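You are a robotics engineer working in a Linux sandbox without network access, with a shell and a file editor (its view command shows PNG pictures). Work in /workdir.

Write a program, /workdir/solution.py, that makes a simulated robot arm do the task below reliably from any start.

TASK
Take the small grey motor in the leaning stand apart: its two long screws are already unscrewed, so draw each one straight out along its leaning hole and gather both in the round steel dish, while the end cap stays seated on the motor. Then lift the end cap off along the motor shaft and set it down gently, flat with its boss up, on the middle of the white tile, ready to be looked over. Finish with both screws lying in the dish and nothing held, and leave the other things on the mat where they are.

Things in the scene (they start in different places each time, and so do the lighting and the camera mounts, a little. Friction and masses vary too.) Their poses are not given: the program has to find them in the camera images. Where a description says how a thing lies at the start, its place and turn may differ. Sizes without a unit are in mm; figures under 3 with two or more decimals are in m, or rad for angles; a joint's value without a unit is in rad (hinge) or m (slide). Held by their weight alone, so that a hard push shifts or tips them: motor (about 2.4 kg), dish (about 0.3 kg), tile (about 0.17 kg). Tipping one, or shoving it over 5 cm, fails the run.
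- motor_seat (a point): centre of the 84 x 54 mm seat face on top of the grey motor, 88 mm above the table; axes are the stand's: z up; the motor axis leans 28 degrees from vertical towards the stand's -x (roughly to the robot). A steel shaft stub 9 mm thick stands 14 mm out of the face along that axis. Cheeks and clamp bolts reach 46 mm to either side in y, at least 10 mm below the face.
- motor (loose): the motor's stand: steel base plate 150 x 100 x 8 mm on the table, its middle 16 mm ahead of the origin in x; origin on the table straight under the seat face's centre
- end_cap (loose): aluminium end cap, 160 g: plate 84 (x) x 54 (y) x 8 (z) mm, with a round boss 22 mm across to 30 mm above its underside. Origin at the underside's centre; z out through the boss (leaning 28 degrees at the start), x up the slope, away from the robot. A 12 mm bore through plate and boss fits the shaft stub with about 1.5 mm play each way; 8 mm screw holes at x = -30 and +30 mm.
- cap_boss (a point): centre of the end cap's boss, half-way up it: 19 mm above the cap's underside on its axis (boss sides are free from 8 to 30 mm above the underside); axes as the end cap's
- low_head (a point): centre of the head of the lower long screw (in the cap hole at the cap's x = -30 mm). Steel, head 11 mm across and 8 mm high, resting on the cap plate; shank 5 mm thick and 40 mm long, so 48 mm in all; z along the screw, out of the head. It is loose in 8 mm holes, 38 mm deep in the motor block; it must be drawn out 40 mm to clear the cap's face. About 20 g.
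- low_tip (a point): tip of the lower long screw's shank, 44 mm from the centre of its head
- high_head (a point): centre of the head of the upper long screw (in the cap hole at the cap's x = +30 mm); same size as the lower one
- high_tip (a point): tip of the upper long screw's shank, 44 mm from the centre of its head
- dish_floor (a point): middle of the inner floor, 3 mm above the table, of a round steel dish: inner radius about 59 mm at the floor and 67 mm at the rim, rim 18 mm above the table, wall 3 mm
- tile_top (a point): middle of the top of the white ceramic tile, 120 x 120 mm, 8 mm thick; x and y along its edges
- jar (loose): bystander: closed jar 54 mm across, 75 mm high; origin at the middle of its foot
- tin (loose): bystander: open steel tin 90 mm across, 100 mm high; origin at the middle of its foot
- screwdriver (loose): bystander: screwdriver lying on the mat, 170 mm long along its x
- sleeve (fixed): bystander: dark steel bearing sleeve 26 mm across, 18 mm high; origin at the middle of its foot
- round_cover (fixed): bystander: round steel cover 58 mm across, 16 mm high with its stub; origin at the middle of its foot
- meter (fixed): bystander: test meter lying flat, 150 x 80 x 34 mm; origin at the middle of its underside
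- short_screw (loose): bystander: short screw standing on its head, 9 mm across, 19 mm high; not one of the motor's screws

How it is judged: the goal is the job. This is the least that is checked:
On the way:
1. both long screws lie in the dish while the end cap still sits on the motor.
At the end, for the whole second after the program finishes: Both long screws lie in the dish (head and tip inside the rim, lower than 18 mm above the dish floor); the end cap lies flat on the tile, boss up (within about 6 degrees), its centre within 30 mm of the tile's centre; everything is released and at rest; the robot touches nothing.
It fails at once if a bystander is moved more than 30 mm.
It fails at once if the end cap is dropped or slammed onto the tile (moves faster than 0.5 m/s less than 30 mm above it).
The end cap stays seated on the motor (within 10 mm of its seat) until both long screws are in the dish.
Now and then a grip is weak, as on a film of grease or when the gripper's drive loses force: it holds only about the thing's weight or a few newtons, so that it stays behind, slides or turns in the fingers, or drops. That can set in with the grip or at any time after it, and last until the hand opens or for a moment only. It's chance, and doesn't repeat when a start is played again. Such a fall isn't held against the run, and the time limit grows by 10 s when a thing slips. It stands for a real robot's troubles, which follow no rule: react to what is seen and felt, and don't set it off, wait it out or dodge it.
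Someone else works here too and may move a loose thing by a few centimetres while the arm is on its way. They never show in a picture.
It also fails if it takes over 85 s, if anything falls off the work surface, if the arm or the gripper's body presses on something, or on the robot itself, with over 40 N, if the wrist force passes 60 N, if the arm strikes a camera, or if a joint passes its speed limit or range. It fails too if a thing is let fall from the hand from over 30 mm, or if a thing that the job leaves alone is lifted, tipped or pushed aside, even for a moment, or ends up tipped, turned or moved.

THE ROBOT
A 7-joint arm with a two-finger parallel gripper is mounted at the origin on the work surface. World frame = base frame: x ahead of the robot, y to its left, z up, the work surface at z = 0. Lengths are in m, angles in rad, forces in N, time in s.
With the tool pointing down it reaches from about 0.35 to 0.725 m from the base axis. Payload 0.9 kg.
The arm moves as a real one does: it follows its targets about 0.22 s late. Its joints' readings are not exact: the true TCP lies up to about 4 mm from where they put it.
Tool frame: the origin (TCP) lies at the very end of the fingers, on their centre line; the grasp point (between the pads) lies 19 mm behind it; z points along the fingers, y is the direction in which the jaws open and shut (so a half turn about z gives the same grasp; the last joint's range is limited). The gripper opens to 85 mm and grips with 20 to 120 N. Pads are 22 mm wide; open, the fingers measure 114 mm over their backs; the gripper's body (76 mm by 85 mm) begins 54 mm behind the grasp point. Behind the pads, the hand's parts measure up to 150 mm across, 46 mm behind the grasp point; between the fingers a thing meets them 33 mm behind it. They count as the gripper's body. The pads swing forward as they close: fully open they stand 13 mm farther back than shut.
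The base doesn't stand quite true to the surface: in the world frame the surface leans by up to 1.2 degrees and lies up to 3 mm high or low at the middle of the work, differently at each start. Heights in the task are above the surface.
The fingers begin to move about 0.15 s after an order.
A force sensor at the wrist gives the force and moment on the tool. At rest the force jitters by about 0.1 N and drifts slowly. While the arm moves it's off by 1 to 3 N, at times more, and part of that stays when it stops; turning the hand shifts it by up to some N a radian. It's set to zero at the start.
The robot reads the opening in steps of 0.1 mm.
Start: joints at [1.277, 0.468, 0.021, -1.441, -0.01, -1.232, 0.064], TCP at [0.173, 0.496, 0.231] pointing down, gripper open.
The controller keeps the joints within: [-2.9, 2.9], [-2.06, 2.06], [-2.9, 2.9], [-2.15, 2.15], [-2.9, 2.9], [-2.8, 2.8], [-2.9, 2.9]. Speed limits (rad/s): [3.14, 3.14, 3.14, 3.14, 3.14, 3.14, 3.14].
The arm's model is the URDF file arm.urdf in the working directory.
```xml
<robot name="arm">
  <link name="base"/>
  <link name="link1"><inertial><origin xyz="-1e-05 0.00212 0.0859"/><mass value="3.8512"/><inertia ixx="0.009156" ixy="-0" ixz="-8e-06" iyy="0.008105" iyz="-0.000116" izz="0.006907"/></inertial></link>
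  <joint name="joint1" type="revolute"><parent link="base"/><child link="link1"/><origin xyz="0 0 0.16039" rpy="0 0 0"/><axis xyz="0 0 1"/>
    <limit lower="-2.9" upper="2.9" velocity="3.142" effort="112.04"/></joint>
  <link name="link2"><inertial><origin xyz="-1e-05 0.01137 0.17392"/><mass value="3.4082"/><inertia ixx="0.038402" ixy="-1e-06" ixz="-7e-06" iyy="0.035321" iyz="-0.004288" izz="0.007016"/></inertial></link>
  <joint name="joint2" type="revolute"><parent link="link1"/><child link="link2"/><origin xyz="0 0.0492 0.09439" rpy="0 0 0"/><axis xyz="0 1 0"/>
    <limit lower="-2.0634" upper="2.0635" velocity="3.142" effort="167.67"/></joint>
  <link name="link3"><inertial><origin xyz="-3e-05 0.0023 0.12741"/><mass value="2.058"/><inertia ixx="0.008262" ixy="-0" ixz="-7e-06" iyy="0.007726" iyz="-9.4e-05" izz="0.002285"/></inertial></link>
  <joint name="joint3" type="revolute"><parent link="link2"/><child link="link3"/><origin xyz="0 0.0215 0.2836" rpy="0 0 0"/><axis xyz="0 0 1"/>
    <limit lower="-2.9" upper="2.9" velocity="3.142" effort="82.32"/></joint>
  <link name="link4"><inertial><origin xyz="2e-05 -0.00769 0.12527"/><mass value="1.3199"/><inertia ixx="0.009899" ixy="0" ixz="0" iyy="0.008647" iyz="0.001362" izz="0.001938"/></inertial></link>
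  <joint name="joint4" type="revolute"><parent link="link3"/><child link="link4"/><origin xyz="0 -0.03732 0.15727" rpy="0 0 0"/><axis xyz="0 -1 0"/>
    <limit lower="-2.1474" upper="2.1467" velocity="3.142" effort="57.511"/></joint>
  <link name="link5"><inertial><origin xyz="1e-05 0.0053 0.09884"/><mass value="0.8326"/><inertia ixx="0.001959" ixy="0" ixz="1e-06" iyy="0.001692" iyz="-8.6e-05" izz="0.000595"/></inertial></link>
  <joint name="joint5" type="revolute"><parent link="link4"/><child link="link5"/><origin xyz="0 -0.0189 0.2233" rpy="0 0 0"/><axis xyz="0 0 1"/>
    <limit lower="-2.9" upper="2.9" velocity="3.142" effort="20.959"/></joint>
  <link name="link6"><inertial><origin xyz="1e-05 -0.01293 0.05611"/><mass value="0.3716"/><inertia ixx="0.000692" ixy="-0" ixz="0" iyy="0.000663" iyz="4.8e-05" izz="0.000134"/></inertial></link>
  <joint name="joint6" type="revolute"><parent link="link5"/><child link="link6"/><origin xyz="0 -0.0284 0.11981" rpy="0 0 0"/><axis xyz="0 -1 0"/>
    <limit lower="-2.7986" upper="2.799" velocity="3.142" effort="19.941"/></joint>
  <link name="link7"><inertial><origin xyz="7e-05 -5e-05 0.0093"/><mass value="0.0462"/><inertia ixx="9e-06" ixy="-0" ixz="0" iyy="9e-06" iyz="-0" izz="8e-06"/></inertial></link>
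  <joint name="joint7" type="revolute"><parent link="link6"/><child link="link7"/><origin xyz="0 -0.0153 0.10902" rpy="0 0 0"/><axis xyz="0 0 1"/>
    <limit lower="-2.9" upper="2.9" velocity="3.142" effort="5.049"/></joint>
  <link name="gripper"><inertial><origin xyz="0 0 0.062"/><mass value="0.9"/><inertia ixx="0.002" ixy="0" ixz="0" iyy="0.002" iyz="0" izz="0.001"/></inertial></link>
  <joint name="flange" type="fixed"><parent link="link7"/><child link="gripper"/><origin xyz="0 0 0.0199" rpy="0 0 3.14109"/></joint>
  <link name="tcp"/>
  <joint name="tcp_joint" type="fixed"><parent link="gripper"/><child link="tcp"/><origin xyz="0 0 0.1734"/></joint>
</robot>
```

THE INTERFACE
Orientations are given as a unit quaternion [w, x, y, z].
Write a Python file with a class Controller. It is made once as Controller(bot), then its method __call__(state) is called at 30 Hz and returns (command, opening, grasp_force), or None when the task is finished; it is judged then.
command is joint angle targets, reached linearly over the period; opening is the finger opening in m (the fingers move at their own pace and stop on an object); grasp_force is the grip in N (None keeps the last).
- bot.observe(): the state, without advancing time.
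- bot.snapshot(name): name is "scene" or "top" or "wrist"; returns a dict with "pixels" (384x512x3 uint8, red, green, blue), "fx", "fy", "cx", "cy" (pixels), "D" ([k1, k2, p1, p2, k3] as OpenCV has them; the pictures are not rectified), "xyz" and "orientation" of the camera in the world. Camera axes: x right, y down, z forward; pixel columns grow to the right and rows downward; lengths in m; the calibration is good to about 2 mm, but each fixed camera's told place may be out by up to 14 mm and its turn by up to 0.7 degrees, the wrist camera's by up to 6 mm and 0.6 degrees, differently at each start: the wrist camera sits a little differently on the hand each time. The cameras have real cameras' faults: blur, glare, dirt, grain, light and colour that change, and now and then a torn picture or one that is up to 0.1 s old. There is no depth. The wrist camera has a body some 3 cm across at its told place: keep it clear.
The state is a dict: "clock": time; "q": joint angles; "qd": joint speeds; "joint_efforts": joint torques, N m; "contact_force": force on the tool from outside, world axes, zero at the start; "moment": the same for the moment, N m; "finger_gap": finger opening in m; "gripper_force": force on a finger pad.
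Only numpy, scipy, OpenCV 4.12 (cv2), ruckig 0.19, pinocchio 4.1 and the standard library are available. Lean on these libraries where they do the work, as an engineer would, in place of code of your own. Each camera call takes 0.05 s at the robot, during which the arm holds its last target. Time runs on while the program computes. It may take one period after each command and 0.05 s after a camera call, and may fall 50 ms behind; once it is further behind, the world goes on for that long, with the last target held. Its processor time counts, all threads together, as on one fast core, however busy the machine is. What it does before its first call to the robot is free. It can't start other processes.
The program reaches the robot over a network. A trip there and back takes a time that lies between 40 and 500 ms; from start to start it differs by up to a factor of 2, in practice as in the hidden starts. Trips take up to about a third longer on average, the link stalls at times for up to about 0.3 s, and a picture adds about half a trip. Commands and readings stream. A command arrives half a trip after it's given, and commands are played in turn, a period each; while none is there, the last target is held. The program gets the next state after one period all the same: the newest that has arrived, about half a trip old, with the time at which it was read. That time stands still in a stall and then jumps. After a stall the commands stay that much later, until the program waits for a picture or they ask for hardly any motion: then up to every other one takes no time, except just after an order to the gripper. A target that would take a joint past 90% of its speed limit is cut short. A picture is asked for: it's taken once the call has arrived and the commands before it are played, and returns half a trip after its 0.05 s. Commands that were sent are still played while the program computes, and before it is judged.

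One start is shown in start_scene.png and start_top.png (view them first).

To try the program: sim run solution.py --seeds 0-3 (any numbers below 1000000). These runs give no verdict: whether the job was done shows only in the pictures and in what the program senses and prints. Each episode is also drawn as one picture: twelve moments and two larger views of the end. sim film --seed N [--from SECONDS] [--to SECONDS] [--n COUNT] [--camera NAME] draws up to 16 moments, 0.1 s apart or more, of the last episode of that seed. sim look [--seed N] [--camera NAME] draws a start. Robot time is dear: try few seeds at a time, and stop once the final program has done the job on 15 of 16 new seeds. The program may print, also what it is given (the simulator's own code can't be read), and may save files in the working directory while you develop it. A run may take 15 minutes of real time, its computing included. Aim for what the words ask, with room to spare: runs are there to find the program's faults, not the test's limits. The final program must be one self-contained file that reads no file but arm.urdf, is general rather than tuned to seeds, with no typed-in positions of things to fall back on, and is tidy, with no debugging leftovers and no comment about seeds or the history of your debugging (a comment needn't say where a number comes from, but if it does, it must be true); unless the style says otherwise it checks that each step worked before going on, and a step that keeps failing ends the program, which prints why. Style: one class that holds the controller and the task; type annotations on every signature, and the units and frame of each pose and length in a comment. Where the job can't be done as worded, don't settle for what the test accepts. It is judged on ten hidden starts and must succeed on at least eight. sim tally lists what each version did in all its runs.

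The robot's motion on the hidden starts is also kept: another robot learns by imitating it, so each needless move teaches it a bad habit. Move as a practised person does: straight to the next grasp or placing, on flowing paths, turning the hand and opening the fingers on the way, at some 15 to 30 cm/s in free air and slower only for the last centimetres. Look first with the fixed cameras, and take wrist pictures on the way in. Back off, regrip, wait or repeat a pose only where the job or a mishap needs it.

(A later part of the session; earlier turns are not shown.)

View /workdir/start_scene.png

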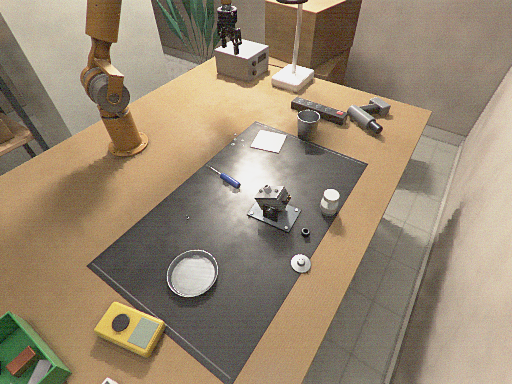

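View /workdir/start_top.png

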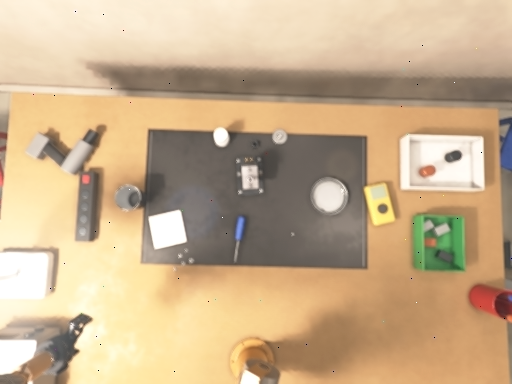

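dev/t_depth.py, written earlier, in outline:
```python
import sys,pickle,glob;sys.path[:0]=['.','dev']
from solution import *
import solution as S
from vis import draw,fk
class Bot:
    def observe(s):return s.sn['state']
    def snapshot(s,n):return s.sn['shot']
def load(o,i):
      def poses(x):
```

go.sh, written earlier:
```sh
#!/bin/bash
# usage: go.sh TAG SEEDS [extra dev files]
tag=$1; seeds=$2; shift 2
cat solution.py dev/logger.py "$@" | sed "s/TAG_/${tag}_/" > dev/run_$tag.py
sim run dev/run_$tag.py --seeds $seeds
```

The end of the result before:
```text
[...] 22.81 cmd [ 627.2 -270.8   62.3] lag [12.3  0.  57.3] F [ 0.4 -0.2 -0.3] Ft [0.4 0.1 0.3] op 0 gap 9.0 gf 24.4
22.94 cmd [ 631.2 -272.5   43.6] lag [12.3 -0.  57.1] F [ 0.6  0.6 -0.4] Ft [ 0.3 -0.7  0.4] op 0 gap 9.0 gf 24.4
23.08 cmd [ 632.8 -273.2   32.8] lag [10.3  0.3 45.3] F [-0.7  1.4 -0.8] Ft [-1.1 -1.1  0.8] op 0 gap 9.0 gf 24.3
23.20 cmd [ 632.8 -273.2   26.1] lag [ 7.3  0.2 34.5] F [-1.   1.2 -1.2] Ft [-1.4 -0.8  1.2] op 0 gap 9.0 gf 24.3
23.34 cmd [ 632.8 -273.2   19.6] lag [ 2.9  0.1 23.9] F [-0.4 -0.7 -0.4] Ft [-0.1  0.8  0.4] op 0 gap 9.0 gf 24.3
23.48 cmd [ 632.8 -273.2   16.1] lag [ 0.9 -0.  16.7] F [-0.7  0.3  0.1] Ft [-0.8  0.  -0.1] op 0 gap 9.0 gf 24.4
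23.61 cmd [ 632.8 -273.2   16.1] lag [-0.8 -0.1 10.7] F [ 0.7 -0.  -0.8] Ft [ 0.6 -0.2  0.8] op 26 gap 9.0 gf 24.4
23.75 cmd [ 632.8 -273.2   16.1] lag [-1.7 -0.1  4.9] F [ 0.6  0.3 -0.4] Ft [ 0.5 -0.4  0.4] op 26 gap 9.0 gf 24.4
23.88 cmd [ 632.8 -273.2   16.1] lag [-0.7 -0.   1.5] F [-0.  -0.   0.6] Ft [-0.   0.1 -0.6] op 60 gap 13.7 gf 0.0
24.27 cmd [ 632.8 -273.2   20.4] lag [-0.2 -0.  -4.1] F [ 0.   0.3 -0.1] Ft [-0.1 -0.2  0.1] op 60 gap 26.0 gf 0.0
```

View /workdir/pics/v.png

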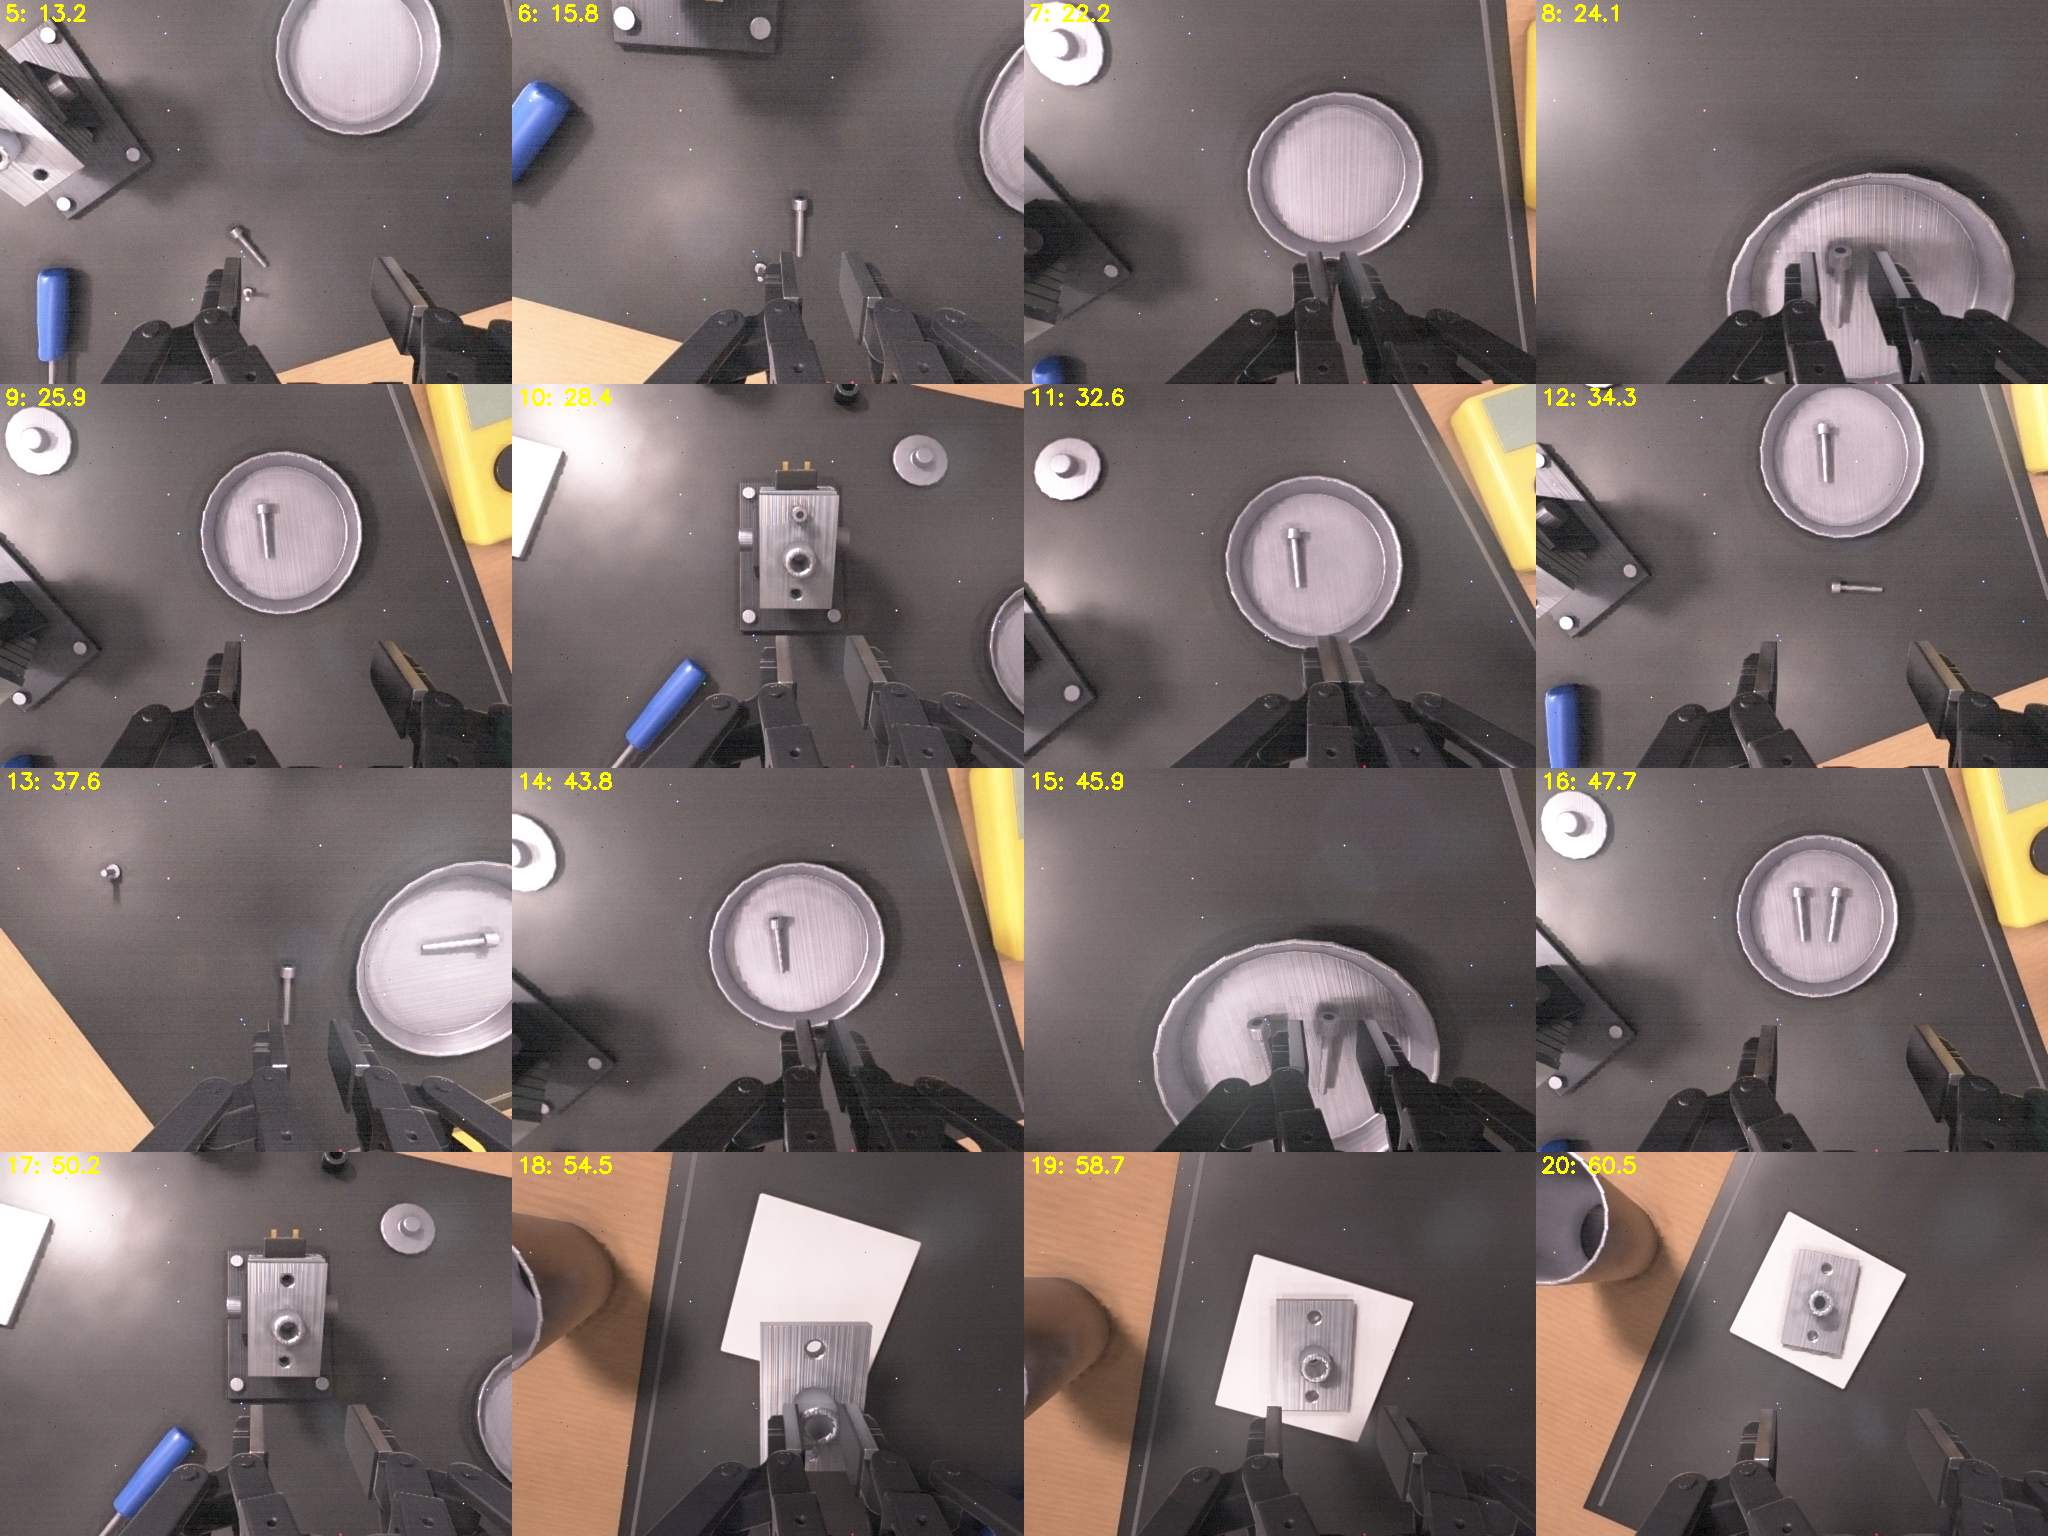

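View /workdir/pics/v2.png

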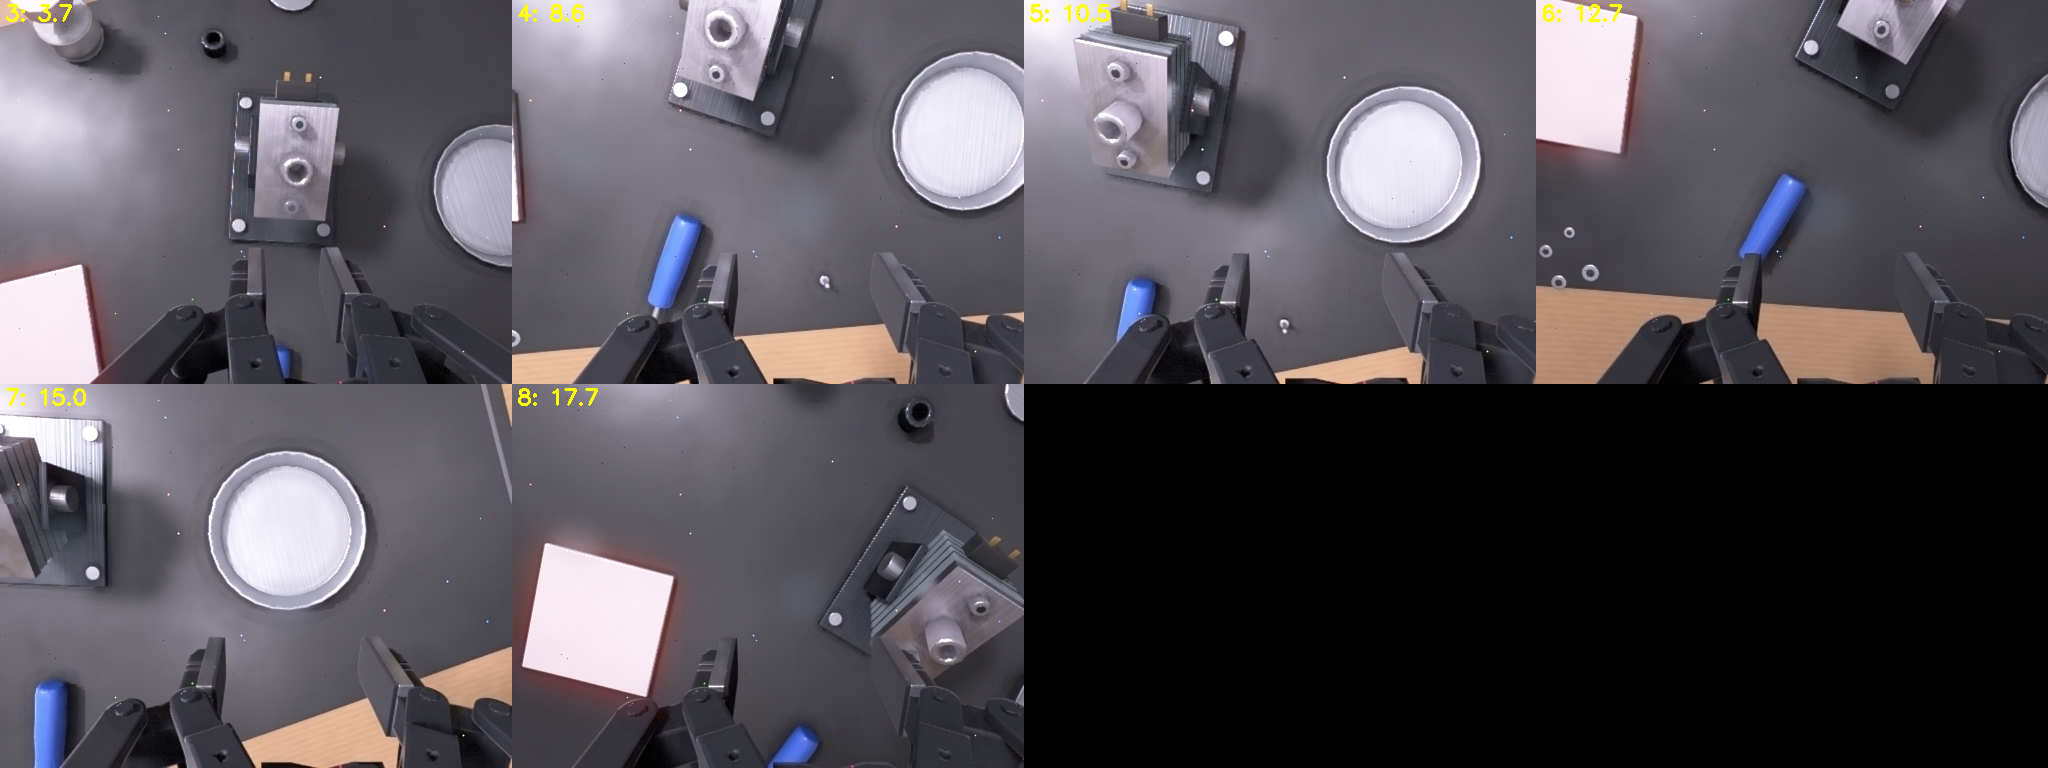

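```bash
cd /workdir; cat > dev/t_torn.py <<'E'
import sys,time;sys.path[:0]=['.','dev']
from t_depth import *
n=0;T=[]
for f in sorted(glob.glob('data/[abdi]_*.pkl')):
    o=pickle.load(open(f,'rb'));out=[]
    for i,s in enumerate(o['snaps']):
        g=s['shot']['pixels'].mean(2);d=abs(np.diff(g,axis=0)).mean(1);r=d[2:-2]/np.maximum(np.maximum(d[:-4],d[4:]),.5);n+=1
        T.append((r.max(),f,i,r.argmax()+2,s['name']))
        if s['name']!='wrist' or i<3:continue
        c,v=load(o,i);e=placed(pad_edges(s['state']['finger_gap']),v['tool']);e[:,6]=0
        sc,sh=peak(match(v,e,14,1),1);out.append('%d,%d'%tuple(sh))
    print(f,round(c.q_,2),out)
T.sort(reverse=True);print(n,[(round(t[0],1),)+t[1:] for t in T[:10]])
cv2.imwrite('pics/v.png',np.vstack([np.hstack([pickle.load(open(t[1],'rb'))['snaps'][t[2]]['shot']['pixels'][:,:,::-1] for t in T[k:k+3]]) for k in(0,3)]))
o=pickle.load(open('data/a_0.5168_0.0093.pkl','rb'));Q=[]
for k in range(4,52):
    o['snaps'][2]['shot']['pixels']=cv2.imread(f'looks/wrist_{k}.png')[:,:,::-1].copy();c,v=load(o,2);Q.append(c.q_)
print(np.sort(Q))
E
python dev/t_torn.py
```

View /workdir/pics/v.png

```text
data/a_0.5168_0.0093.pkl 0.98 ['0,0', '2,1', '-1,0', '0,0', '2,1', '1,0', '0,0', '0,0']
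data/a_0.5239_-0.0194.pkl 0.99 ['2,0', '1,0', '-1,-1', '-1,0', '1,1', '0,0', '-1,0', '1,1']
data/b_0.4931_0.0053.pkl 0.98 ['0,0', '0,0', '0,0', '0,0', '1,1', '0,0', '1,0', '2,-7', '1,0']
data/b_0.4993_0.0248.pkl 0.93 ['0,0', '1,0', '3,0', '0,0', '1,1', '3,0', '-1,-1', '0,0', '0,1']
data/b_0.5491_-0.0016.pkl 0.99 ['1,0', '1,0', '0,0', '0,-1', '2,1', '0,0', '-1,-1', '11,-4', '1,1']
data/b_0.5548_-0.0187.pkl 0.94 ['-1,-1', '1,1', '-1,-1', '-1,-3', '1,-1', '1,0', '0,-1', '0,0', '0,1']
data/d_0.5017_-0.0025.pkl 0.99 ['0,0', '1,0', '1,0', '0,-1', '-1,-1', '1,0', '0,0', '1,0', '1,0']
data/d_0.5101_0.0036.pkl 0.99 ['0,-1']
data/d_0.5107_-0.0041.pkl 0.99 ['0,0', '1,0', '1,1', '0,0', '1,0', '1,0', '-1,-1', '1,0', '1,0']
data/d_0.5135_-0.0019.pkl 0.99 ['0,-1', '0,0', '0,0', '0,-1', '0,-1', '1,0', '1,0', '1,0', '-1,-1']
data/d_0.5516_-0.0112.pkl 0.97 ['0,-1', '0,-1', '0,-1', '0,-1', '0,-1', '0,-1', '1,0', '-1,0', '-1,0']
data/i_0.5076_-0.0110.pkl 0.99 ['-1,0', '-1,-1', '-1,-1', '0,-1', '-1,-1', '1,0']
data/i_0.5187_0.0213.pkl 0.98 ['0,0', '0,1', '1,0', '0,0', '0,0', '1,0', '0,0', '0,1', '13,11', '0,0', '1,0', '1,0', '1,0', '0,0', '-1,-1', '0,1', '0,-1', '0,-1']
152 [(np.float64(9.5), 'data/b_0.5548_-0.0187.pkl', 10, np.int64(175), 'wrist'), (np.float64(7.9), 'data/b_0.5491_-0.0016.pkl', 10, np.int64(171), 'wrist'), (np.float64(6.9), 'data/d_0.5135_-0.0019.pkl', 5, np.int64(100), 'wrist'), (np.float64(5.8), 'data/d_0.5017_-0.0025.pkl', 9, np.int64(243), 'wrist'), (np.float64(5.0), 'data/d_0.5516_-0.0112.pkl', 10, np.int64(227), 'wrist'), (np.float64(5.0), 'data/d_0.5107_-0.0041.pkl', 9, np.int64(100), 'wrist'), (np.float64(4.9), 'data/b_0.4931_0.0053.pkl', 0, np.int64(270), 'top'), (np.float64(4.9), 'data/i_0.5187_0.0213.pkl', 18, np.int64(169), 'wrist'), (np.float64(4.8), 'data/b_0.5491_-0.0016.pkl', 9, np.int64(106), 'wrist'), (np.float64(4.7), 'data/b_0.5491_-0.0016.pkl', 6, np.int64(108), 'wrist')]
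[0.83 0.87 0.87 0.88 0.91 0.92 0.94 0.95 0.95 0.96 0.97 0.97 0.97 0.97 0.97 0.98 0.98 0.98 0.98 0.99 0.99 0.99 0.99 0.99 0.99 0.99 0.99 0.99 0.99 0.99 0.99 0.99 0.99 0.99 0.99 0.99 0.99 0.99 0.99
 0.99 0.99 0.99 0.99 0.99 1.   1.   1.   1.  ]
```

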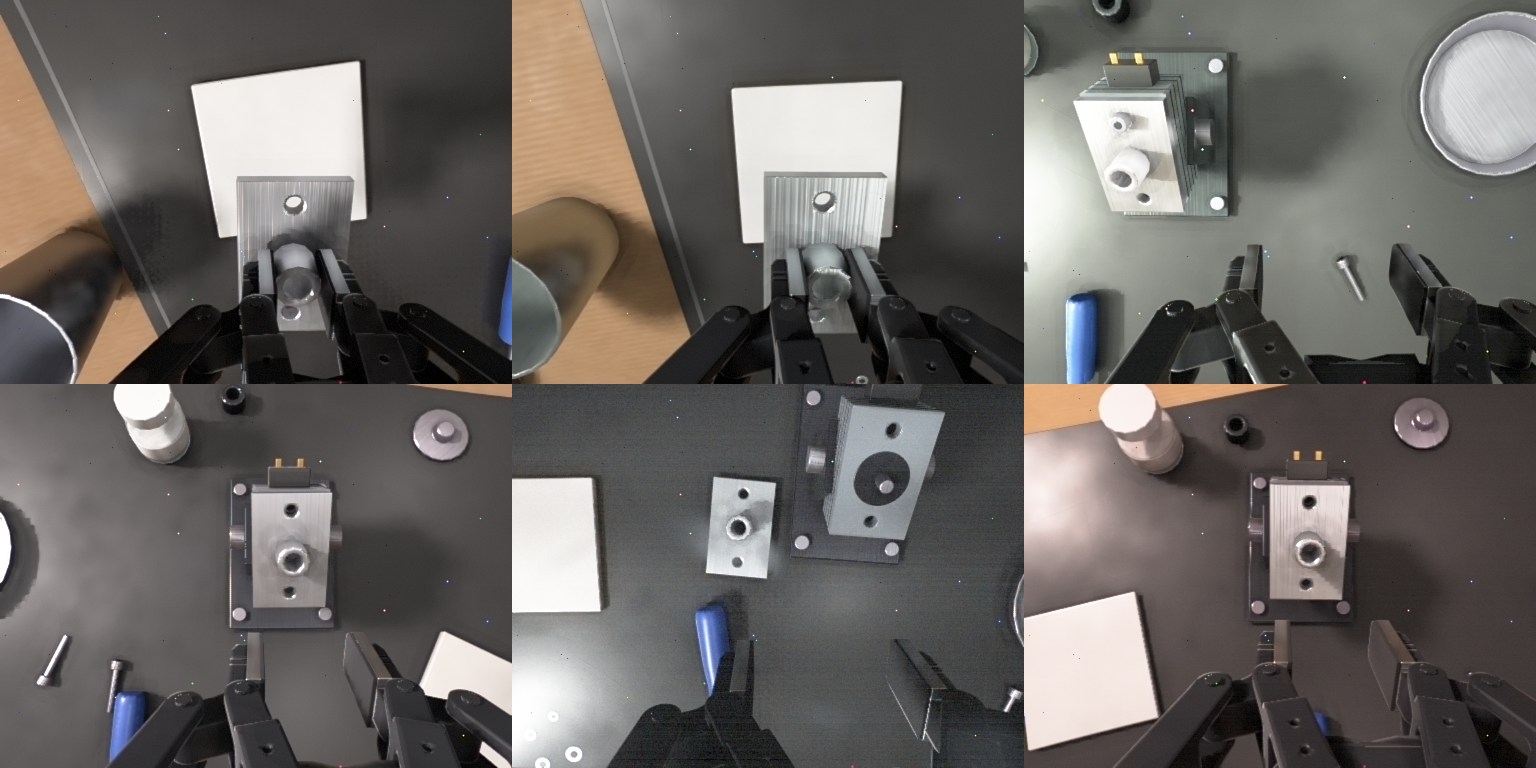

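```bash
cd /workdir && wc solution.py && sed -n 1,520p solution.py
```

```bash
cd /workdir && sed -n 520,1200p solution.py
```

```bash
cd /workdir && ls . dev; cat dev/go.sh dev/logger.py dev/inject.py dev/plan.py; sim tally
```

```text
 1024  6669 53945 solution.py
"""Take the leaning motor apart: both long screws into the dish, the end cap onto the tile.

Units are m, rad, s and N, and pixels in pictures. A pose is a pin.SE3 in the world (base)
frame unless its comment names another frame. Things are found by matching 3-D edge models:
roughly in the fixed cameras, then finely in a wrist picture taken on each way in.
"""
from collections import deque
from collections.abc import Callable, Generator, Sequence
from typing import Any

import cv2
import numpy as np
import pinocchio as pin
import ruckig
from scipy.optimize import least_squares
from scipy.spatial.transform import Rotation

Array = np.ndarray
View = dict[str, Any]  # a rectified picture, its gradients and its camera; see develop()
Box = tuple[pin.SE3, Array]  # pose of its centre, half sizes (m)
Leg = tuple[pin.SE3, float, float]  # TCP goal, top speed (m/s), way left when the next starts (m)
Plan = Callable[[], list[Leg]]  # legs into the dish, from where the dish was last seen
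type Steps[T] = Generator[None, None, T]  # yields once per control period


# ---------------------------------------------------------------------------- geometry

def frame(xyz: Sequence[float] = (0, 0, 0), rpy: Sequence[float] = (0, 0, 0)) -> pin.SE3:
    """Pose from a position (m) and roll, pitch, yaw (rad), in the caller's frame."""
    return pin.SE3(pin.rpy.rpyToMatrix(*map(float, rpy)), np.array(xyz, float))


def moved(pose: pin.SE3, shift: Sequence[float], turn: Sequence[float] = (0, 0, 0)) -> pin.SE3:
    """`pose` shifted (m) and turned about its own origin (rotation vector), in parent axes."""
    return pin.SE3(pin.exp3(np.array(turn, float)) @ pose.rotation, pose.translation + shift)


def angle(a: pin.SE3, b: pin.SE3) -> float:
    """Turn (rad) between two poses."""
    return float(np.linalg.norm(pin.log3(a.rotation @ b.rotation.T)))


def heading(pose: pin.SE3) -> float:
    """Direction of the pose's x axis seen from above (rad, world)."""
    return float(np.arctan2(pose.rotation[1, 0], pose.rotation[0, 0]))


def outward(point: Array) -> pin.SE3:
    """Upright frame at a point (m, world), its x axis pointing away from the robot's base."""
    return frame(point, (0, 0, np.arctan2(point[1], point[0])))


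def apart(a: Array, b: Array) -> float:
    """Distance (m) between two points (m, world) seen from above."""
    return float(np.linalg.norm((a - b)[:2]))


# An edge model has one row per edge point: position (m), direction, and the side that is
# brighter as the camera sees it (+1 left, -1 right, 0 either), in the frame of its thing.

def stroke(corners: Sequence[Sequence[float]], side: int, step: float) -> Array:
    """Edge points `step` (m) apart along a polyline (m)."""
    ends = np.asarray(corners, float)
    rows = []
    for a, b in zip(ends, ends[1:]):
        length = np.linalg.norm(b - a)
        count = max(1, round(length / step))
        rows += [[*(a + (b - a) * (i + 0.5) / count), *((b - a) / length), side]
                 for i in range(count)]
    return np.array(rows)


def ring(centre: Sequence[float], radius: float, side: int, count: int) -> Array:
    """Edge points on a circle about z (m); side +1 is brighter inside."""
    angle = np.linspace(0, 2 * np.pi, count, endpoint=False)
    c, s, zero = np.cos(angle), np.sin(angle), np.zeros(count)
    return np.c_[np.c_[c, s, zero] * radius + centre, -s, c, zero, zero + side]


def rectangle(length: float, width: float, z: float, side: int, step: float) -> Array:
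    """Edge points of a rectangle centred on the z axis (m); side +1 is brighter inside."""
    x, y = length / 2, width / 2
    return stroke([(x, y, z), (-x, y, z), (-x, -y, z), (x, -y, z), (x, y, z)], side, step)


def placed(edges: Array, pose: pin.SE3) -> Array:
    """An edge model carried into the parent frame of `pose`."""
    turn = pose.rotation.T
    return np.hstack([edges[:, :3] @ turn + pose.translation, edges[:, 3:6] @ turn, edges[:, 6:]])


def grown(edges: Array, margin: float) -> Array:
    """A flat edge model with its outlines pushed outwards by `margin` (m)."""
    result = edges.copy()
    result[:, :2] += margin * edges[:, [4, 3]] * (1, -1)
    return result


def pad_reach(gap: float) -> float:
    """Tool-frame z of the pads' ends (m) at an opening of `gap` (m): they swing on links."""
    return float(np.sqrt(0.0575 ** 2 - (gap / 2 - 0.0057) ** 2) - 0.0572)


def pad_edges(gap: float) -> Array:
    """Outline of both dark pads as the wrist camera sees it (m, tool frame)."""
    lines = [([(0.011, 0.0067, -0.009), (0.011, 0.0067, -0.003)], 0.001),
             ([(0.011, 0.0063, -0.0028), (0.011, 0.0015, -0.0028)], 0.0006),
             ([(0.006, 0, 0), (-0.006, 0, 0)], 0.0012),
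             ([(-0.0102, 0, -0.005), (-0.0102, 0, -0.02)], 0.0012)]
    return np.vstack([stroke(np.add(line, (0, gap / 2, pad_reach(gap))) * (1, s, 1), -s, step)
                      for s in (1, -1) for line, step in lines])


# ------------------------------------------------------------------------------ vision

def develop(shot: dict[str, Any]) -> View:
    """Rectify a snapshot and work out its gradients. "pose" is the camera in the world."""
    matrix = np.array([[shot["fx"], 0, shot["cx"]], [0, shot["fy"], shot["cy"]], [0, 0, 1]])
    grey = shot["pixels"].astype(np.float32) @ np.full(3, 1 / 3, np.float32)
    maps = cv2.initUndistortRectifyMap(matrix, np.array(shot["D"], float), None, matrix,
                                       grey.shape[::-1], cv2.CV_32FC1)
    grey = cv2.remap(grey, *maps, cv2.INTER_CUBIC, borderMode=cv2.BORDER_REPLICATE)
    soft = cv2.GaussianBlur(grey, (0, 0), 0.7)
    gx, gy = cv2.Scharr(soft, -1, 1, 0, scale=1 / 32), cv2.Scharr(soft, -1, 0, 1, scale=1 / 32)
    power = gx * gx + gy * gy
    grain = max(1.5, 3 * float(np.sqrt(np.median(power[::4, ::4]))))
    scale = 1 / np.sqrt(power + grain ** 2)
    ux, uy = gx * scale, gy * scale
    votes = cv2.merge([ux, uy, ux * ux - uy * uy, 2 * ux * uy])  # signed, then unsigned direction
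    turn = Rotation.from_quat(shot["orientation"], scalar_first=True).as_matrix()
    return {"colour": cv2.remap(shot["pixels"], *maps, cv2.INTER_NEAREST),
            "grey": grey, "slope": cv2.merge([gx, gy]), "grain": grain, "K": matrix,
            "votes": {1: votes, 2: cv2.pyrDown(votes)}, "hand": [],
            "pose": pin.SE3(turn, np.array(shot["xyz"], float))}


def project(view: View, points: Array) -> Array:
    """Pixels of points (m, the frame of the view's pose)."""
    rays = (points - view["pose"].translation) @ (view["pose"].rotation @ view["K"].T)
    return rays[..., :2] / rays[..., 2:]


def on_level(view: View, pixel: Array, z: float) -> Array:
    """The point (m, world) at height `z` (m) that shows at `pixel`."""
    eye = view["pose"].translation
    ray = view["pose"].rotation @ np.linalg.solve(view["K"], [*pixel, 1])
    return eye + ray * (z - eye[2]) / ray[2]


def trace(view: View, edges: Array) -> tuple[Array, Array]:
    """Pixels of edge points, and their unit normals to the left."""
    pixels = project(view, edges[:, :3])
    along = project(view, edges[:, :3] + 0.001 * edges[:, 3:6]) - pixels
    return pixels, along[:, ::-1] * (1, -1) / (np.hypot(*along.T)[:, None] + 1e-9)


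def in_sight(view: View, points: Array, boxes: Sequence[Box] = ()) -> Array:
    """Which points (m, world) are in the picture and not behind the hand or `boxes`."""
    pixels, eye = project(view, points), view["pose"].translation
    seen = ((pixels > 3) & (pixels < np.subtract(view["grey"].shape[::-1], 4))).all(axis=1)
    for pose, half in [*view["hand"], *boxes]:
        start, rays = pose.actInv(eye), (points - eye) @ pose.rotation + 1e-12
        a, b = (-half - start) / rays, (half - start) / rays
        seen &= np.minimum(a, b).max(axis=1) >= np.maximum(a, b).min(axis=1).clip(max=0.995)
    return seen


def match(view: View, edges: Array, reach: int, stride: int) -> Array:
    """Score (up to 1) of an edge model for each shift within `reach` pixels, `stride` apart."""
    pixels, normals = trace(view, edges)
    side, (nx, ny) = edges[:, 6], normals.T
    weights = np.c_[nx * side, ny * side, (nx * nx - ny * ny) * (side == 0),
                    2 * nx * ny * (side == 0)] / len(edges)
    cells = np.rint(pixels / stride).astype(int)
    low, size, steps = cells.min(axis=0), np.ptp(cells, axis=0) + 1, reach // stride
    template = np.zeros((size[1], size[0], 4), np.float32)
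    np.add.at(template, tuple((cells - low).T[::-1]), weights)
    window = cv2.warpAffine(view["votes"][stride], np.c_[np.eye(2), steps - low],
                            tuple(size + 2 * steps), flags=cv2.INTER_NEAREST)
    used = 2 if side.all() else 4
    return cv2.matchTemplate(window[..., :used], template[..., :used], cv2.TM_CCORR)


def peak(scores: Array, stride: int) -> tuple[float, Array]:
    """The best score of match(), and its shift (pixels)."""
    _, best, _, cell = cv2.minMaxLoc(scores)
    return best, (np.array(cell) - len(scores) // 2) * stride


def search(view: View, edges: Array, guesses: Sequence[pin.SE3], reach: int,
           stride: int) -> list[tuple[float, pin.SE3]]:
    """Slide each guessed pose level to where the model fits best; scores and poses, best first."""
    found = []
    for guess in guesses:
        model = placed(edges, guess)
        score, shift = peak(match(view, model, reach, stride), stride)
        centre = model[:, :3].mean(axis=0)
        spot = on_level(view, project(view, centre) + shift, centre[2])
        found.append((score, moved(guess, spot - centre)))
    return sorted(found, key=lambda item: -item[0])


def blobs(view: View, shade: Array, z: float, yaws: Array, taken: Sequence[pin.SE3]) -> list[Array]:
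    """The four places on the table (m, world) that look most like `shade` at height `z` (m)."""
    grid = np.dstack(np.meshgrid(np.arange(0.28, 0.88, CELL), np.arange(-0.62, 0.62, CELL), [z],
                                 indexing="ij"))
    plan = cv2.remap(view["grey"], project(view, grid).astype(np.float32), None, cv2.INTER_LINEAR)
    half, soft = len(shade) // 2, cv2.GaussianBlur(shade.astype(np.float32), (0, 0), 0.8)
    turned = [cv2.warpAffine(soft, cv2.getRotationMatrix2D((half, half), np.degrees(yaw), 1),
                             soft.shape) for yaw in yaws]
    scores = np.max([cv2.matchTemplate(plan, t, cv2.TM_CCOEFF_NORMED) for t in turned], axis=0)
    grid = grid[half:-half, half:-half] * (1, 1, 0)
    for pose in taken:
        scores[np.linalg.norm(grid - pose.translation, axis=2) < 0.1] = -1
    spots = []
    for _ in range(4):
        spots.append(grid[np.unravel_index(scores.argmax(), scores.shape)])
        scores[np.linalg.norm(grid - spots[-1], axis=2) < 0.07] = -1
    return spots


def nearest_edges(view: View, edges: Array, reach: float) -> tuple[Array, Array, Array]:
    """For each edge point the picture's edge within `reach` pixels: pixel, normal, weight."""
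    pixels, normals = trace(view, edges)
    steps = np.arange(-reach - 0.5, reach + 0.75, 0.5)
    probes = (pixels[:, None] + steps[:, None] * normals[:, None]).astype(np.float32)
    slope = cv2.remap(view["slope"], probes, None, cv2.INTER_CUBIC)
    across = np.einsum("ijk,ik->ij", slope, normals)
    across = np.where(edges[:, 6:] == 0, abs(across), across * edges[:, 6:])
    before, here, after = across[:, :-2], across[:, 1:-1], across[:, 2:]
    crest = (here > before) & (here >= after) & (here > 0.8 * np.linalg.norm(slope[:, 1:-1], axis=2))
    merit = crest * np.sqrt(here.clip(0)) * np.exp(-0.5 * (steps[1:-1] / reach) ** 2)
    best = np.arange(len(edges)), merit.argmax(axis=1)
    bend = np.minimum(before[best] - 2 * here[best] + after[best], -1e-6)
    offset = steps[1:-1][best[1]] + (0.25 * (before[best] - after[best]) / bend).clip(-0.5, 0.5)
    weight = crest[best] * here[best] / np.hypot(here[best], view["grain"])
    return pixels + offset[:, None] * normals, normals, weight


def fit(view: View, model: Callable[[Array], Array], spread: Sequence[float],
        boxes: Sequence[Box] = ()) -> tuple[Array, float]:
    """Fit the parameters of an edge model, each expected within `spread` of zero.

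    Returns them and the share of the visible edge points that then lie on an edge.
    """
    scale = np.array(spread)
    x = np.zeros(len(scale))
    seen = in_sight(view, model(x)[:, :3], boxes)
    if seen.mean() < 0.25:
        return x, 0.0
    for reach in (4.0, 2.5, 1.5):
        pixels, normals, weight = nearest_edges(view, model(x * scale)[seen], reach)

        def miss(y: Array) -> Array:
            return ((project(view, model(y * scale)[seen, :3]) - pixels) * normals).sum(axis=1)

        def residuals(y: Array) -> Array:
            off = miss(y)
            return np.r_[weight * off / (1 + (3 * off / reach) ** 2) ** 0.25, y]

        x = least_squares(residuals, x, method="lm", xtol=1e-2, ftol=1e-2).x
    return x * scale, float(np.mean(weight * (abs(miss(x)) < 1)))


def agreement(view: View, edges: Array, reach: int) -> float:
    """How well a placed edge model lies on the picture's edges, give or take `reach` pixels."""
    return float(match(view, edges, reach, 1).max())


# ------------------------------------------------------------------- the things' shapes

LEAN = np.radians(28)  # of the motor's axis
SEAT = frame((0, 0, 0.088), (0, -LEAN, 0))  # the seated cap, in the stand's frame
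HOLES = {"lower": -0.030, "upper": 0.030}  # m, cap frame: x of the screws
PLATE = 0.008  # m, cap frame: z of the plate's top
HEAD, BOSS = 0.011, 0.022  # m, across
DISH_FLOOR, TILE_TOP, BASE_TOP = 0.003, 0.008, 0.008  # m above the table

# Edge models (m). Tile, dish and stand have their origin on the table, the cap on its underside.
TILE = rectangle(0.12, 0.12, TILE_TOP, 1, 0.006)
DISH = np.vstack([ring((0, 0, 0.018), 0.070, 1, 48), ring((0, 0, DISH_FLOOR), 0.057, 1, 32)])
CAP_RIM = rectangle(0.084, 0.054, PLATE, 1, 0.005)
BORE = ring((0, 0, 0.030), 0.006, -1, 16)
CAP = np.vstack([CAP_RIM, BORE])
LOOSE_CAP = np.vstack([rectangle(0.084, 0.054, PLATE, 0, 0.005), BORE,
                       ring((0, 0, 0.029), 0.0105, 0, 16),
                       *(ring((x, 0, PLATE), 0.0045, 0, 12) for x in HOLES.values())])
HELD_CAP = np.vstack([LOOSE_CAP, stroke([(0.042, -0.025, 0), (0.042, 0.025, 0)], 0, 0.005)])
SOCKET = ring((0, 0, 0.016), 0.0024, -1, 16)  # of a screw seated at the cap's origin
BOLTS = np.vstack([ring((0.016 + x, y, 0.0155), 0.006, 1, 16)
                   for x in (-0.06, 0.06) for y in (-0.04, 0.04)])
MOTOR = np.vstack([placed(CAP, SEAT), BOLTS])
# A lying screw has its origin on the ground under its middle, and x towards its tip.
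SCREW_PARTS = [np.vstack([stroke(line, 1, 0.002) for line in part]) for part in (
    [[(-0.015, -0.0025, 0.005), (0.024, -0.0025, 0.0025)],  # the shank's sides
     [(0.024, 0.0025, 0.0025), (-0.015, 0.0025, 0.005)]],
    [[(-0.024, -0.0055, 0.0055), (-0.016, -0.0055, 0.0055)],  # the head's sides
     [(-0.016, 0.0055, 0.0055), (-0.024, 0.0055, 0.0055)]],
    [[(-0.024, 0.005, 0.0055), (-0.024, -0.005, 0.0055)]],  # the head's end
    [[(0.024, -0.002, 0.0025), (0.024, 0.002, 0.0025)]])]  # the tip
SCREW = np.vstack(SCREW_PARTS)

# Solids: the cap's plate (cap frame); the motor's block, boss and cheeks (stand frame).
CAP_BOX = (frame((0, 0, PLATE / 2)), np.array([0.044, 0.029, 0.005]))
MOTOR_BOXES = [(SEAT * frame((0, 0, -0.02)), np.array([0.043, 0.028, 0.026])),
               (SEAT * frame((0, 0, 0.019)), np.array([0.011, 0.011, 0.011])),
               (frame((0.025, 0, 0.04)), np.array([0.035, 0.046, 0.04]))]
# The hand as spheres: x, y, z, radius (m, tool frame).
HAND = np.array([(0, 0.012, -0.012, 0.011), (0, -0.012, -0.012, 0.011),
                 (0, 0.02, -0.035, 0.016), (0, -0.02, -0.035, 0.016),
                 (0, 0.048, -0.068, 0.022), (0, -0.048, -0.068, 0.022),
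                 (0, 0, -0.105, 0.05), (0, 0, -0.16, 0.05), (0.087, -0.022, -0.143, 0.028)])

# For the first look: edges, brightness from above, its height (m), and the yaws to try (degrees).
CELL = 0.004  # m, grid of the brightness patterns
X, Y = np.mgrid[-21:22, -21:22] * CELL  # m, frame of the thing
LOOKS = {
    "tile": (TILE, np.maximum(abs(X), abs(Y)) < 0.06, 0.008, range(-45, 45, 9)),
    "dish": (DISH, np.interp(np.hypot(X, Y), [0.052, 0.058, 0.068, 0.072], [1, 0.5, 0.4, 0]),
             0.01, [0]),
    "motor": (MOTOR, ((abs(X + 0.004) < 0.038) & (abs(Y) < 0.027))
              + 1.5 * (np.hypot(abs(X - 0.015) - 0.056, abs(Y) - 0.037) < 0.007),
              0.08, range(-45, 46, 5))}


def screw_shapes(view: View, centre: Array, radius: float, yaws: Array, bright: bool,
                 count: int) -> list[tuple[float, pin.SE3]]:
    """The `count` best places for a bright or dark screw lying level with `centre` (m, world).

    Scores and poses, best first, within `radius` (m) and at one of the `yaws` (rad).
    """
    scale = view["K"][0, 0] / view["pose"].actInv(centre)[2]  # pixels per m
    edges, reach = SCREW * [1, 1, 1, 1, 1, 1, 1 if bright else -1], int(radius * scale)
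    maps = np.array([match(view, placed(edges, frame(centre, (0, 0, yaw))), reach, 1) for yaw in yaws])
    scores, corner, found = maps.max(axis=0), project(view, centre) - reach, []
    scores[np.hypot(*(np.indices(scores.shape) - reach)) > reach] = -1
    for _ in range(count):
        _, score, _, (column, row) = cv2.minMaxLoc(scores)
        pose = frame(on_level(view, corner + (column, row), centre[2]),
                     (0, 0, yaws[maps[:, row, column].argmax()]))
        ends = project(view, np.array([pose * np.array([x, 0, 0]) for x in (-0.03, 0.03)])) - corner
        cv2.line(scores, *np.rint(ends).astype(int).tolist(), -1.0, int(0.012 * scale))
        if in_sight(view, placed(SCREW, pose)[:, :3]).mean() > 0.7:
            found.append((score, pose))
    return found


def screws_in_dish(view: View, dish: pin.SE3, near: Array, radius: float, yaws: Array) -> int:
    """How many screws show on the dish's floor, within `radius` of `near` (m, world)."""
    counts = []
    view["dbg"] = []
    for bright, enough in ((False, 0.5), (True, 0.65)):
        shapes = screw_shapes(view, np.array([*near[:2], dish.translation[2] + DISH_FLOOR]),
                              radius, yaws, bright, 4)
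        view["dbg"].append([(round(score, 2), round(1e3 * max(apart(pose * np.array([x, 0, 0]), dish.translation) for x in (-0.015, 0.015)))) for score, pose in shapes])
        counts.append(sum(score > enough and all(
            apart(pose * np.array([x, 0, 0]), dish.translation) < 0.052 for x in (-0.015, 0.015))
            for score, pose in shapes))
    return max(counts)


def stray_screw(view: View, centre: Array, radius: float, solids: Sequence[Box]) -> pin.SE3 | None:
    """Pose of a screw lying on the dark mat within `radius` of `centre` (m, world), if any.

    Each of its parts must show, and nothing blue: the screwdriver looks much the same.
    """
    best, found = 0.6, None
    for _, rough in screw_shapes(view, centre, radius, np.radians(range(0, 360, 9)), True, 10):
        x, _ = fit(view, lambda x: placed(SCREW, moved(rough, (*x[:2], 0), (0, 0, x[2]))),
                   [0.002, 0.002, 0.06])
        screw = moved(rough, (*x[:2], 0), (0, 0, x[2]))
        outline = placed(SCREW, screw)[:, :3]
        red, _, blue = cv2.remap(view["colour"], project(view, outline)[None].astype(np.float32),
                                 None, cv2.INTER_NEAREST)[0].T.astype(float)
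        weakest = min(agreement(view, placed(part, screw), 2) for part in SCREW_PARTS)
        if (weakest > best and np.mean(blue > 1.5 * red + 15) < 0.3
                and in_sight(view, outline, solids).mean() > 0.7):
            best, found = weakest, screw
    return found


def loose_cap(view: View, centre: Array, reach: int, enough: float) -> pin.SE3 | None:
    """Pose of a cap lying boss up within `reach` pixels of `centre` (m, world), if any.

    `enough` is the share of its edges that must show.
    """
    guesses = [frame(centre, (0, 0, yaw)) for yaw in np.radians(range(0, 180, 8))]
    rough = search(view, LOOSE_CAP, guesses, reach, 2)[0][1]
    guesses = [rough * frame((0, 0, z), (roll, pitch, yaw)) for z in (0, 0.008)
               for roll, pitch in ((0, 0), (0.15, 0), (-0.15, 0), (0, 0.12), (0, -0.12))
               for yaw in (-0.05, 0, 0.05)]
    rough = search(view, LOOSE_CAP, guesses, 8, 2)[0][1]
    x, quality = fit(view, lambda x: placed(LOOSE_CAP, moved(rough, x[:3], x[3:])),
                     [0.005, 0.005, 0.005, 0.1, 0.1, 0.05])
    view["dbg"] = quality
    return moved(rough, x[:3], x[3:]) if quality > enough else None


# ------------------------------------------------------------------------------ motion

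PERIOD = 1 / 30  # s
FAST, NEAR, SLOW, CREEP = 0.28, 0.16, 0.05, 0.006  # m/s: from free air down to feeling for contact
ACCELERATION, JERK = 1.0, 6.0  # m/s^2, m/s^3
TURN_RADIUS = 0.22  # m; a turn of the hand is timed like an arc of this radius
GRIP = 25.0  # N
TRIES = 4  # of any one step
FACING = frame(rpy=(np.pi, 0, 0))  # the tool pointing down a thing's z axis, jaws along its y
SHOULDER = np.array([0, 0, 0.255])  # m, world
WRIST = np.array([0, 0, -0.302])  # m, tool frame
FOLDED, FOLD_EASE = 0.392, 0.01  # m: least shoulder-to-wrist distance, and its easing zone


def progress(length: float, speed: float) -> Array:
    """Share of a jerk-limited move of `length` (m) that is done after each period."""
    order, path = ruckig.InputParameter(1), ruckig.Trajectory(1)
    order.target_position, order.max_velocity = [length], [speed]
    order.max_acceleration, order.max_jerk = [ACCELERATION], [JERK]
    ruckig.Ruckig(1).calculate(order, path)
    times = np.linspace(0, path.duration, int(path.duration / PERIOD) + 2)
    return np.array([path.at_time(t)[0][0] for t in times]) / length


def unfolded(pose: pin.SE3, least: float = FOLDED + FOLD_EASE) -> pin.SE3:
    """The TCP pose, tipped as needed to keep the wrist `least` (m) from the shoulder."""
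    back, out = pose.rotation @ WRIST, pose.translation - SHOULDER
    span = np.linalg.norm(out + back)
    if span >= least + FOLD_EASE:
        return pose
    wanted = least + max(span - least + FOLD_EASE, 0) ** 2 / (4 * FOLD_EASE)
    a, b = np.linalg.norm(out), np.linalg.norm(back)
    now, then = np.arccos((np.array([span, wanted]) ** 2 - a * a - b * b) / (2 * a * b))
    axis = np.cross(back, out)
    return moved(pose, (0, 0, 0), axis / np.linalg.norm(axis) * (now - then))


def viewpoint(hand: pin.SE3, target: Array, ahead: float, distance: float) -> pin.SE3:
    """TCP pose turned like `hand` that has `target` (m, world) at tool-frame x and z (m)."""
    return pin.SE3(hand.rotation, target - hand.rotation @ (ahead, 0, distance))


class Controller:
    """The arm's controller and the task, which is a generator stepped once per period."""

    def __init__(self, bot: Any) -> None:
        cv2.setNumThreads(1)
        self.arm = pin.buildModelFromUrdf("arm.urdf")
        self.arm_data = self.arm.createData()
        self.tcp = self.arm.getFrameId("tcp")
        self.bot = bot
        self.state = bot.observe()
        self.joints = np.array(self.state["q"])  # rad, as last commanded
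        self.pose = self._forward(self.joints)  # TCP, as last commanded
        self.opening = 0.085  # m, as last commanded
        self.way_out: list[Leg] = []  # retreat that leads into the next journey
        self.held_gap = 0.0  # m: finger gap when the held thing was gripped; 0 with an empty hand
        self.lost_at: Array | None = None  # m, world: where the thing in work went astray
        self.told_mount = self.mount = frame()  # wrist camera in the tool frame: told, and true
        self.things: dict[str, pin.SE3] = {}  # tile, dish and motor stand, as last seen
        self.cap = frame()  # the end cap, as last seen
        self.task = self._run()

    def __call__(self, state: dict[str, Any]) -> tuple[Array, float, float] | None:
        self.state = state
        try:
            next(self.task)
        except StopIteration:
            return None
        except RuntimeError as reason:
            print(f"Stopped: {reason}.")
            return None
        return self.joints, self.opening, GRIP

    # ------------------------------------------------------------------------- the task

    def _run(self) -> Steps[None]:
        self._survey()
        self._calibrate()
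        for count, name in enumerate(HOLES, 1):
            yield from self._gather_screw(name, count)
        yield from self._remove_cap()
        print("Done: both screws lie in the dish and the cap lies on the tile.")

    def _gather_screw(self, name: str, count: int) -> Steps[None]:
        """Bring one screw into the dish, which must then hold `count` of them."""
        self.lost_at, side = None, 0.015 if count == 1 else -0.015  # m, across the dish
        for attempt in range(TRIES):
            self.opening, head = 0.026, None
            if self.lost_at is None or np.linalg.norm(self.lost_at - self.cap.translation) < 0.1:
                view = yield from self._visit("motor", self._over_motor)
                head = self._seated_screw(view, HOLES[name])
                if head is None and self.lost_at is None:
                    continue
            if head is not None:
                plan = yield from self._draw_screw(head, side, 0.0022 - 0.0005 * attempt)
            else:
                screw = yield from self._hunt(lambda view: self._stray_screw(view, count))
                if screw is self.things["dish"]:
                    return
                plan = yield from self._pick_up_screw(screw, side)
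            if plan and (yield from self._lay_screw(plan)):
                return
        raise RuntimeError(f"couldn't get the {name} screw into the dish")

    def _draw_screw(self, head: Array, side: float, clear: float) -> Steps[Plan | None]:
        """Grip a seated screw, the pads `clear` (m) above the cap; `head` is (m) in the cap frame.

        Sets the draw as the way out, and returns the plan for laying the screw in the dish.
        """
        grasp = self._grasp_on_cap(np.array([*head[:2], PLATE + clear]))
        tip = grasp.actInv(self.cap * (head - (0, 0, 0.044)))  # m, tool frame
        if not (yield from self._grip(grasp, HEAD)):
            return None
        axis = self.cap.rotation[:, 2]
        length = 0.085 - 0.5 * head[0]  # m; brings either tip above the boss
        self.way_out = [(moved(self.pose, 0.008 * axis), SLOW, 0.005),
                        (moved(self.pose, length * axis), NEAR, length - 0.047)]

        def plan() -> list[Leg]:
            """Trail the tip along the floor, so that the screw swings nearly flat in the pads."""
            dish = outward(self.things["dish"].translation)
```

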